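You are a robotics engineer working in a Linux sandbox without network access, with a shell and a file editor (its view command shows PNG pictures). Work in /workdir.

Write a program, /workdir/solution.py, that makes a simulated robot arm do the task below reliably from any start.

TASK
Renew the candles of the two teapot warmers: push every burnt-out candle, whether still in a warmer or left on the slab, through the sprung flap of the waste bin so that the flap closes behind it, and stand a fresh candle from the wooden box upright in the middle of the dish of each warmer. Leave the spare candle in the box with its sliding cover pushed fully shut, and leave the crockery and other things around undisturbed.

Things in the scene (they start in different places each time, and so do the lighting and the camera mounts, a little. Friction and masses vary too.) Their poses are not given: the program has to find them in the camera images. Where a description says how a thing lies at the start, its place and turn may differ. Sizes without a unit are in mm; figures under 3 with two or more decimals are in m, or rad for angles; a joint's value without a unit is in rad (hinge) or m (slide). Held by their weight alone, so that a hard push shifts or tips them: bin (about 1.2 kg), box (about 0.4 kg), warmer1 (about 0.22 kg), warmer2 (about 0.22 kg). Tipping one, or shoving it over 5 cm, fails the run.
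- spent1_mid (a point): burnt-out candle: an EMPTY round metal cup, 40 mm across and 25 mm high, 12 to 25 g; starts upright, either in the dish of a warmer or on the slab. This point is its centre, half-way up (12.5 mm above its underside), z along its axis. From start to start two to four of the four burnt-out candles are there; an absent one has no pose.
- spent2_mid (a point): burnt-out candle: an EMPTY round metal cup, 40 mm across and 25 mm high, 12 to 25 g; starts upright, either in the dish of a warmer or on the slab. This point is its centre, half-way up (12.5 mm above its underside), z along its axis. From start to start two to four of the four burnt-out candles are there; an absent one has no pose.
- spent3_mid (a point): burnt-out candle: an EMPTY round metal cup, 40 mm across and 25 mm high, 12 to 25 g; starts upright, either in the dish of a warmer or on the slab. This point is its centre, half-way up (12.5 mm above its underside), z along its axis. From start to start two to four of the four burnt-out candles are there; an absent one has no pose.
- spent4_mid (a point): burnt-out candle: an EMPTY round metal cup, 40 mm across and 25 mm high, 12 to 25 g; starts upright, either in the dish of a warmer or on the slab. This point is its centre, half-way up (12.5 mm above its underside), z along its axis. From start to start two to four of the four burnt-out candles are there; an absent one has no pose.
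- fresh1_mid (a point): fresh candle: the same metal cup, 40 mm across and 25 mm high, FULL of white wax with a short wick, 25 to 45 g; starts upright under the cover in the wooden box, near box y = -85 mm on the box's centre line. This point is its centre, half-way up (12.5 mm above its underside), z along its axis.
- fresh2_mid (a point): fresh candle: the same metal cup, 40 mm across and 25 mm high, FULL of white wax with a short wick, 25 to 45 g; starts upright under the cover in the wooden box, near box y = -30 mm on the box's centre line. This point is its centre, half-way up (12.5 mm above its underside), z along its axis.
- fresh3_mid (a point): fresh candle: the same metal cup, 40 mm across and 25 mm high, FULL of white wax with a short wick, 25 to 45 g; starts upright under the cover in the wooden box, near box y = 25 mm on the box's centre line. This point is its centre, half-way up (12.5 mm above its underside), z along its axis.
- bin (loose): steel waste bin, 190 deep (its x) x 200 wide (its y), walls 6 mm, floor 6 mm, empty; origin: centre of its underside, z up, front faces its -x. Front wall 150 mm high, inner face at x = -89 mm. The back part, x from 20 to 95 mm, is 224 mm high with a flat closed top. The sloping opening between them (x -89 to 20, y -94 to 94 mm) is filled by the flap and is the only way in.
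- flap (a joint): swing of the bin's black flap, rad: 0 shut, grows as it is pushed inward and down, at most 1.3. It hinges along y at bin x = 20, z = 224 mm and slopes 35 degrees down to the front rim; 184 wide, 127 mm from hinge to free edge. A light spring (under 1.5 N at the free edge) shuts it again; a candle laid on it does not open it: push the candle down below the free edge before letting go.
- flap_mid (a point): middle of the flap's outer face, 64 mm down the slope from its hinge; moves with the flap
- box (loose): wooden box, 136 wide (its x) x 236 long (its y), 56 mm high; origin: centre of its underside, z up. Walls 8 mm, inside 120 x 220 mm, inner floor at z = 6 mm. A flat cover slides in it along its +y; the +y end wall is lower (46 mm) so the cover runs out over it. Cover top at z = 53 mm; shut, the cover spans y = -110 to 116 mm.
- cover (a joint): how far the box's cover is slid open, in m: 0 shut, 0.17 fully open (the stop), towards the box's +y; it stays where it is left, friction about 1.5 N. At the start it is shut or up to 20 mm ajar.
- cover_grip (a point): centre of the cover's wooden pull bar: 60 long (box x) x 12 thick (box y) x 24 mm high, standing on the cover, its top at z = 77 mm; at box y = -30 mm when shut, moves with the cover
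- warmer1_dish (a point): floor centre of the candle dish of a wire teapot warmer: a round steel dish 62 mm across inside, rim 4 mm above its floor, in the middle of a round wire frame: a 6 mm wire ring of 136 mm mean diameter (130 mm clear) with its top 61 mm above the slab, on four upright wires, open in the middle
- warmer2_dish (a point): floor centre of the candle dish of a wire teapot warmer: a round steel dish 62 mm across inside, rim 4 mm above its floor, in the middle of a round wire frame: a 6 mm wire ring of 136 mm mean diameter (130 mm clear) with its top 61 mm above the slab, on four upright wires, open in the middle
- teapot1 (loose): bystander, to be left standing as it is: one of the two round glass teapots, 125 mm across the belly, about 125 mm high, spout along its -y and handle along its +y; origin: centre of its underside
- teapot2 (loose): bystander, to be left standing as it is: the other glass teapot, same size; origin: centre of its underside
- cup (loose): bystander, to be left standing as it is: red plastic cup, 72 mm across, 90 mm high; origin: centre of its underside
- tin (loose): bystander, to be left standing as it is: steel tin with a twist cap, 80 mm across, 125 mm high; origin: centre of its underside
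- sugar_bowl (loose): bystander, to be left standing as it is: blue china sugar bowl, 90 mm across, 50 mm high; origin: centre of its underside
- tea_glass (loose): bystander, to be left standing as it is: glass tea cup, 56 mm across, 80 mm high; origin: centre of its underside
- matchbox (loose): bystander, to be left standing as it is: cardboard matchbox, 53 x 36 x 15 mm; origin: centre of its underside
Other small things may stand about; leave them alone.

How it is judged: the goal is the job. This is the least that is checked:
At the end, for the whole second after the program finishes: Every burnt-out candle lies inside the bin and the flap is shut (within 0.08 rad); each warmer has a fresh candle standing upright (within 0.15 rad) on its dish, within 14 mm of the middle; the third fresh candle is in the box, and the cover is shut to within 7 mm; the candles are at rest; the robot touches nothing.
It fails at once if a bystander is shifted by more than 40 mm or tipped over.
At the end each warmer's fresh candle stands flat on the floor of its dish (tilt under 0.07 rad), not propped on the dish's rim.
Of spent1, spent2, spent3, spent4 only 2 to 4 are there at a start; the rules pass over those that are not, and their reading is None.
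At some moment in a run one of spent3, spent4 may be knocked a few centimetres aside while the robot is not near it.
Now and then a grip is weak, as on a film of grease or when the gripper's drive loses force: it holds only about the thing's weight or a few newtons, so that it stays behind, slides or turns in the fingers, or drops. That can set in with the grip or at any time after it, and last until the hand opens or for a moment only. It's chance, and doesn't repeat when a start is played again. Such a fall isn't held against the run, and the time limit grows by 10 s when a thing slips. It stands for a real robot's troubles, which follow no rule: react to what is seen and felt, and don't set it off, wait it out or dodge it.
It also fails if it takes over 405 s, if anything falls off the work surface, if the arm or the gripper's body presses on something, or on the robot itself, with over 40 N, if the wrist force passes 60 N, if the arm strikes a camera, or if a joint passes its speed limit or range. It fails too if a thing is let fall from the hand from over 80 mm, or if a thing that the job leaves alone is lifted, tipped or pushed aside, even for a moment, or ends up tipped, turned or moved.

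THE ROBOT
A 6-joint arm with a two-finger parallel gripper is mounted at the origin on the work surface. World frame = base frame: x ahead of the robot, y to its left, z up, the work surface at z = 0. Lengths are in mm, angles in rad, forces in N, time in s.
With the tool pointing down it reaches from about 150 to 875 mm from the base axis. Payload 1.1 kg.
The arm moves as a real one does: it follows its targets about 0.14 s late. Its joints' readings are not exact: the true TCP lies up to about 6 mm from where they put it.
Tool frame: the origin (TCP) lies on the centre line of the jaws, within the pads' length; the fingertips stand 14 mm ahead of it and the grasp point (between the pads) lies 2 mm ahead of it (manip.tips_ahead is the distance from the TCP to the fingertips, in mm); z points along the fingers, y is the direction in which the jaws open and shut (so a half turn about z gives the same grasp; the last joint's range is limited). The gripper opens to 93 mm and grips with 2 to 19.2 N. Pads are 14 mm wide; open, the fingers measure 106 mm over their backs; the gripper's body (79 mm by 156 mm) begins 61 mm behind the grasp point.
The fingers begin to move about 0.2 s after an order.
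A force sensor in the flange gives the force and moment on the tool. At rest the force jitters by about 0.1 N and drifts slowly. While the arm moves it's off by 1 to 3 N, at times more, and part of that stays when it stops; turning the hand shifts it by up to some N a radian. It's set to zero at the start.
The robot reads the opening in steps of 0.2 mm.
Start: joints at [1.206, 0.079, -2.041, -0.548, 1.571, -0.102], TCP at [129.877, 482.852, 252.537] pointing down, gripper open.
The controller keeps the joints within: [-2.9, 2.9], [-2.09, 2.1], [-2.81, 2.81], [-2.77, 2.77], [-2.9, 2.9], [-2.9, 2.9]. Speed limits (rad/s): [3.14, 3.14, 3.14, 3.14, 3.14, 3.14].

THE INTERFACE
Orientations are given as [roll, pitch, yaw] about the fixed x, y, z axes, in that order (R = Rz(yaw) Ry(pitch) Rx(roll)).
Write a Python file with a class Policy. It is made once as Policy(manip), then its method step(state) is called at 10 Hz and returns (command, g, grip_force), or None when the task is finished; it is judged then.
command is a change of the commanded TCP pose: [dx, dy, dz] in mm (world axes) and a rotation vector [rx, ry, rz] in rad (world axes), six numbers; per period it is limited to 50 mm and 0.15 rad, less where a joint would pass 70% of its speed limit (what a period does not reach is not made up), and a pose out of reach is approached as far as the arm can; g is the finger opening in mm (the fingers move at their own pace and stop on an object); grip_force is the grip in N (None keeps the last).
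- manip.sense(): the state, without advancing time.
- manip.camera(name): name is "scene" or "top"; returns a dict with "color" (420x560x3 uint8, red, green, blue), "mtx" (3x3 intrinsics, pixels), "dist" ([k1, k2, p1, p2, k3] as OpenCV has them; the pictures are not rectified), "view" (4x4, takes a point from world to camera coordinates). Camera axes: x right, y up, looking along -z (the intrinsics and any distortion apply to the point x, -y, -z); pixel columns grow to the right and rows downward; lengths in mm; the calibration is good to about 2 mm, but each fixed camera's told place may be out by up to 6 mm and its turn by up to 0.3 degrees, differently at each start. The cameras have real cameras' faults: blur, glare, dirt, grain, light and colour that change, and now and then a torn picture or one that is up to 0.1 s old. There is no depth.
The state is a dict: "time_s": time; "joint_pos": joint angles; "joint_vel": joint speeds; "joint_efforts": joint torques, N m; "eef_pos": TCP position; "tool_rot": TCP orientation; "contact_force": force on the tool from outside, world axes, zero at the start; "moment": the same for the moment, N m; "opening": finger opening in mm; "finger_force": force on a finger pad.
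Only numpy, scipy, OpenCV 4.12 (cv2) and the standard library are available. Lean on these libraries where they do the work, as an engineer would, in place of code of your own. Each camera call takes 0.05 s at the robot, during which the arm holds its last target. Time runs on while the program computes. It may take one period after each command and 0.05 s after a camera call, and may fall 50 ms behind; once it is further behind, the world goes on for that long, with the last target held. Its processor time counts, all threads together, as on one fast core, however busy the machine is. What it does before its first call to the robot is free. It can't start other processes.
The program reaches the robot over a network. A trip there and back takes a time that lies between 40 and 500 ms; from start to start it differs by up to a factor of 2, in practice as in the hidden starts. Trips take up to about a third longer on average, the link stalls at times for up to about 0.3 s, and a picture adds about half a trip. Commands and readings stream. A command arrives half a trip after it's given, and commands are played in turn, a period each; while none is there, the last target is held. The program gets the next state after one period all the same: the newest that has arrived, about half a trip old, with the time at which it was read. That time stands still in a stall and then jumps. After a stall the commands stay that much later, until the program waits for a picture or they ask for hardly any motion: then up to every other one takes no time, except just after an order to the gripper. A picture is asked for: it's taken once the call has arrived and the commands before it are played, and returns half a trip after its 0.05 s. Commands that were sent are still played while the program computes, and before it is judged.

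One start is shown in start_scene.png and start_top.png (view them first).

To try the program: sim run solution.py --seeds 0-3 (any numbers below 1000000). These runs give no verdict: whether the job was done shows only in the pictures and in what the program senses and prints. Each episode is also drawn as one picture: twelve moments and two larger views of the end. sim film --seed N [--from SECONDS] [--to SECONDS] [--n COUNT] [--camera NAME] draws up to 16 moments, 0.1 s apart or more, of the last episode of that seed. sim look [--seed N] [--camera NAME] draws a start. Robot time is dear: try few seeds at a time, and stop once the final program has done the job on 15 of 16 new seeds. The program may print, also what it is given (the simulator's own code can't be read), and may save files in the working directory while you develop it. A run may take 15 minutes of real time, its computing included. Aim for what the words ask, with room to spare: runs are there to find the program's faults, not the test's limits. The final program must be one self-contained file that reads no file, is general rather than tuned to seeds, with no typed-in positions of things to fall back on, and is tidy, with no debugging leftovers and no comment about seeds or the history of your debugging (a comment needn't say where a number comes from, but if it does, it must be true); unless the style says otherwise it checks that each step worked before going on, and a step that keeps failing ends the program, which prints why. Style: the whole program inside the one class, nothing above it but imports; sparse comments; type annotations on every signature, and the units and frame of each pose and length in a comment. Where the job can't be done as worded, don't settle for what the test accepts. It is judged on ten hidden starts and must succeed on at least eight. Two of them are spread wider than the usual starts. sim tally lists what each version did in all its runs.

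```bash
cd /workdir; ls -la; sim --help; nproc; python3 -V
```

View /workdir/start_scene.png

View /workdir/start_top.png

```text
total 660
drwxr-xr-x  3 agent agent   4096 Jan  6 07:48 .
drwxr-xr-x 23 root  root    4096 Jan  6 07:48 ..
drwxr-xr-x  2 agent agent   4096 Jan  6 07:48 pics
-rw-r--r--  1 agent agent 357833 Jan  1  1970 start_scene.png
-rw-r--r--  1 agent agent 299204 Jan  1  1970 start_top.png
usage: sim [-h] {run,look,film,tally} ...

positional arguments:
  {run,look,film,tally}

options:
  -h, --help            show this help message and exit
4
Python 3.13.15
```

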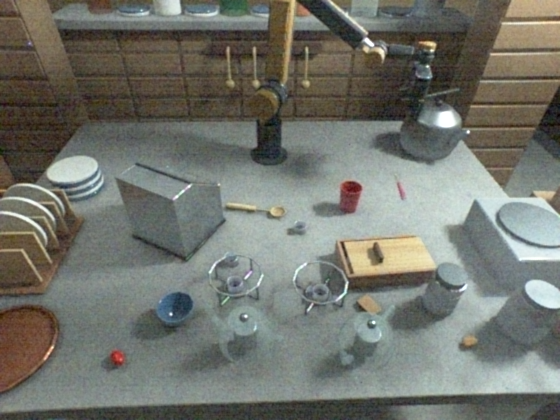

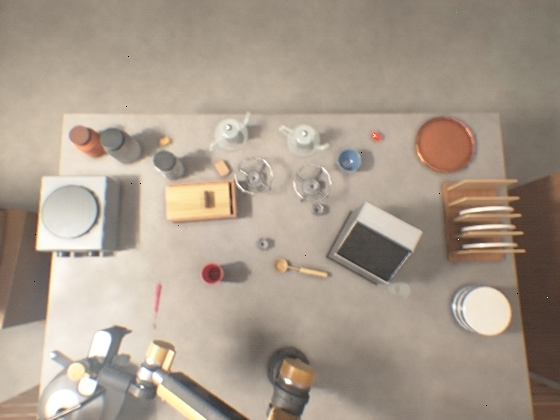

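```bash
cd /workdir; for c in run look film tally; do sim $c --help; done; ls pics; python3 -c "import cv2,scipy,numpy;print(cv2.__version__,scipy.__version__,numpy.__version__)"; pip list 2>/dev/null; sim tally
```

```text
usage: sim run [-h] [--seeds SEEDS] [--film] program

positional arguments:
  program

options:
  -h, --help     show this help message and exit
  --seeds SEEDS
  --film
usage: sim look [-h] [--seed SEED] [--camera CAMERA]

options:
  -h, --help       show this help message and exit
  --seed SEED
  --camera CAMERA
usage: sim film [-h] [--seed SEED] [--from START] [--to STOP] [--n N]
                [--camera CAMERA]

options:
  -h, --help       show this help message and exit
  --seed SEED
  --from START
  --to STOP
  --n N
  --camera CAMERA
usage: sim tally [-h] [program]

positional arguments:
  program

options:
  -h, --help  show this help message and exit
4.12.0 1.16.1 2.3.5
no runs yet
```

```bash
cd /workdir; mkdir -p data dev; cat > dev/capture.py <<'E'
import numpy as np, pickle, time, os
class Policy:
    def __init__(self, manip):
        self.m=manip
        print([a for a in dir(manip) if not a.startswith('_')], manip.tips_ahead)
    def step(self, state):
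        d={'state':state}
        for n in ('top','scene'):
            d[n]=[]
            for i in range(4):
                d[n].append(self.m.camera(n))
        print(state, self.m.sense()['time_s'])
        for n in ('top','scene'):
            c=d[n][0]; print(n,c['mtx'],c['dist'],c['view'],np.linalg.inv(c['view'])[:3,3], c.keys())
        pickle.dump(d,open('data/cap_%d.pkl'%time.time_ns(),'wb'))
        return None
E
time sim run dev/capture.py --seeds 0; ls data pics; sim look --seed 1; ls pics
```

```text
seed 0: ran (4.69 s)
  peaks (forces smoothed over 0.04 s; joint_speed as a share of its limit): {'wrist_N': 0.01, 'joint_speed': 0.0}
  printed:
    ['Unreachable', 'camera', 'sense', 'tips_ahead'] 14.0
    {'time_s': 0.0, 'joint_pos': array([ 1.20569434,  0.07924794, -2.04168445, -0.54762645,  1.57080145,
           -0.10231461]), 'joint_vel': array([ 6.51738283e-04, -2.07850661e-04, -1.70978705e-03,  6.24788484e-04,
           -5.06149608e-04, -6.89373184e-05]), 'joint_efforts': array([ 1.22730933e-02, -9.86150793e+00,  8.46019463e+00, -1.66664399e+00,
           -4.48522473e-03,  6.04050733e-03]), 'eef_pos': array([129.66124259, 482.28121488, 251.5834891 ]), 'tool_rot': array([-3.14133124e+00,  2.49596365e-03,  1.30800926e+00]), 'contact_force': array([0., 0., 0.]), 'moment': array([-6.62846214e-05, -9.32645800e-04,  5.64167144e-04]), 'finger_force': 0.0, 'opening': 93.10000000000001} 3.275
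    top [[349.2125   0.     282.475 ]
     [  0.     349.2125 219.125 ]
     [  0.       0.       1.    ]] [0.0277 0.     0.     0.     0.    ] [[-7.30842178e-03 -9.99971705e-01  1.78226953e-03  1.54355912e+01]
     [ 9.86249262e-01 -6.91383298e-03  1.65119935e-01 -5.48837079e+02]
     [-1.65102941e-01  2.96452813e-03  9.86271885e-01 -1.19972536e+03]
     [ 0.00000000e+00  0.00000000e+00  0.00000000e+00  1.00000000e+00]] [ 343.32478955   15.19720616 1273.85182169] dict_keys(['color', 'mtx', 'dist', 'view'])
    scene [[370.055   0.    279.5  ]
     [  0.    370.055 209.5  ]
     [  0.      0.      1.   ]] [-0.05  0.06  0.    0.    0.  ] [[ 2.71011962e-02  9.99613744e-01  6.15527295e-03 -4.23164655e+01]
     [-6.61127464e-01  1.33050717e-02  7.50155618e-01  2.35985483e+02]
     [ 7.49783970e-01 -2.43995345e-02  6.61232683e-01 -1.49055693e+03]
     [ 0.00000000e+00  0.00000000e+00  0.00000000e+00  1.00000000e+00]] [1274.75900417    2.79142138  808.83959303] dict_keys(['color', 'mtx', 'dist', 'view'])
1 run
data:
cap_1799221794105416072.pkl

pics:
picture: /workdir/pics/look_1.png
look_1.png

real	0m6.657s
user	0m0.034s
sys	0m0.000s
```

```bash
cd /workdir; cat > dev/capture.py <<'E'
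import numpy as np, pickle, time, os
class Policy:
    def __init__(self, manip):
        self.m=manip
    def step(self, state):
        d={'state':state}
        for n in ('top','scene'):
            d[n]=[]
            for i in range(5):
                d[n].append(self.m.camera(n))
        f='data/cap_%d.pkl'%time.time_ns()
        print(f,state['eef_pos'],self.m.sense()['time_s'], [np.linalg.inv(d[n][0]['view'])[:3,3].round() for n in ('top','scene')])
        pickle.dump(d,open(f,'wb'))
        return None
E
mv data/cap_* data/s0.pkl; time sim run dev/capture.py --seeds 1-15 | tee cap.log; ls pics
```

View /workdir/pics/look_1.png

```text
seed 1: ran (4.73 s)
  peaks (forces smoothed over 0.04 s; joint_speed as a share of its limit): {'wrist_N': 0.01, 'joint_speed': 0.0}
  printed:
    data/cap_1799221814005093016.pkl [129.65676571 482.28007682 251.576912  ] 3.3 [array([ 326.,   26., 1295.]), array([1278.,  -19.,  770.])]
seed 2: ran (4.33 s)
  peaks (forces smoothed over 0.04 s; joint_speed as a share of its limit): {'wrist_N': 0.01, 'joint_speed': 0.0}
  printed:
    data/cap_1799221815193102105.pkl [129.65380354 482.28127123 251.57793727] 2.9417 [array([ 337.,   43., 1300.]), array([1294.,    9.,  795.])]
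seed 3: ran (5.58 s)
  peaks (forces smoothed over 0.04 s; joint_speed as a share of its limit): {'wrist_N': 0.01, 'joint_speed': 0.0}
  printed:
    data/cap_1799221816170503217.pkl [129.65320229 482.27919695 251.57547307] 4.15 [array([ 350.,   26., 1301.]), array([1293.,   -6.,  796.])]
seed 4: ran (6.49 s)
  peaks (forces smoothed over 0.04 s; joint_speed as a share of its limit): {'wrist_N': 0.01, 'joint_speed': 0.0}
  printed:
    data/cap_1799221816308144179.pkl [129.6553424  482.27935677 251.57631015] 5.0417 [array([ 327.,   13., 1298.]), array([1291.,   19.,  796.])]
seed 5: ran (4.88 s)
  peaks (forces smoothed over 0.04 s; joint_speed as a share of its limit): {'wrist_N': 0.01, 'joint_speed': 0.0}
  printed:
    data/cap_1799221823193650729.pkl [129.65519644 482.28172146 251.58145489] 3.4833 [array([ 336.,   38., 1286.]), array([1281.,   -9.,  795.])]
seed 6: ran (4.93 s)
  peaks (forces smoothed over 0.04 s; joint_speed as a share of its limit): {'wrist_N': 0.01, 'joint_speed': 0.0}
  printed:
    data/cap_1799221824378337718.pkl [129.66194438 482.27809363 251.58078914] 3.5333 [array([ 363.,   12., 1288.]), array([1276.,   -3.,  801.])]
seed 7: ran (5.52 s)
  peaks (forces smoothed over 0.04 s; joint_speed as a share of its limit): {'wrist_N': 0.01, 'joint_speed': 0.0}
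  printed:
    data/cap_1799221826219811718.pkl [129.6592801  482.28052213 251.57731295] 4.0917 [array([ 323.,   16., 1279.]), array([1269.,  -14.,  770.])]
seed 8: ran (5.06 s)
  peaks (forces smoothed over 0.04 s; joint_speed as a share of its limit): {'wrist_N': 0.01, 'joint_speed': 0.0}
  printed:
    data/cap_1799221826301952123.pkl [129.65317003 482.27452182 251.57202183] 3.6583 [array([ 358.,   34., 1291.]), array([1308.,    2.,  769.])]
seed 9: ran (5.19 s)
  peaks (forces smoothed over 0.04 s; joint_speed as a share of its limit): {'wrist_N': 0.01, 'joint_speed': 0.0}
  printed:
    data/cap_1799221832641269945.pkl [129.65449459 482.28130316 251.58429584] 3.7833 [array([ 336.,   25., 1300.]), array([1282.,   10.,  782.])]
seed 10: ran (5.68 s)
  peaks (forces smoothed over 0.04 s; joint_speed as a share of its limit): {'wrist_N': 0.01, 'joint_speed': 0.0}
  printed:
    data/cap_1799221834056758281.pkl [129.65562928 482.27876272 251.57210819] 4.25 [array([ 363.,   16., 1305.]), array([1278.,    8.,  793.])]
seed 11: ran (4.66 s)
  peaks (forces smoothed over 0.04 s; joint_speed as a share of its limit): {'wrist_N': 0.01, 'joint_speed': 0.0}
  printed:
    data/cap_1799221835514146564.pkl [129.65168976 482.2802212  251.57561141] 3.2667 [array([ 333.,   18., 1305.]), array([1269.,   19.,  794.])]
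seed 12: ran (5.42 s)
  peaks (forces smoothed over 0.04 s; joint_speed as a share of its limit): {'wrist_N': 0.01, 'joint_speed': 0.0}
  printed:
    data/cap_1799221835890227882.pkl [129.65262627 482.27964107 251.57492249] 3.9833 [array([ 345.,   32., 1288.]), array([1281.,    9.,  805.])]
seed 13: ran (4.86 s)
  peaks (forces smoothed over 0.04 s; joint_speed as a share of its limit): {'wrist_N': 0.01, 'joint_speed': 0.0}
  printed:
    data/cap_1799221841334809367.pkl [129.65534247 482.28027765 251.57952912] 3.4583 [array([ 360.,   23., 1302.]), array([1299.,    4.,  798.])]
seed 14: ran (6.01 s)
  peaks (forces smoothed over 0.04 s; joint_speed as a share of its limit): {'wrist_N': 0.01, 'joint_speed': 0.0}
  printed:
    data/cap_1799221842371541205.pkl [129.65465263 482.27398459 251.56805603] 4.5667 [array([ 357.,   25., 1292.]), array([1294.,   -7.,  788.])]
seed 15: ran (5.35 s)
  peaks (forces smoothed over 0.04 s; joint_speed as a share of its limit): {'wrist_N': 0.01, 'joint_speed': 0.0}
  printed:
    data/cap_1799221843693519217.pkl [129.65971443 482.27577427 251.57471712] 3.9333 [array([ 333.,   30., 1300.]), array([1277.,  -22.,  780.])]
15 run
look_1.png

real	0m37.745s
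user	0m0.035s
sys	0m0.004s
```

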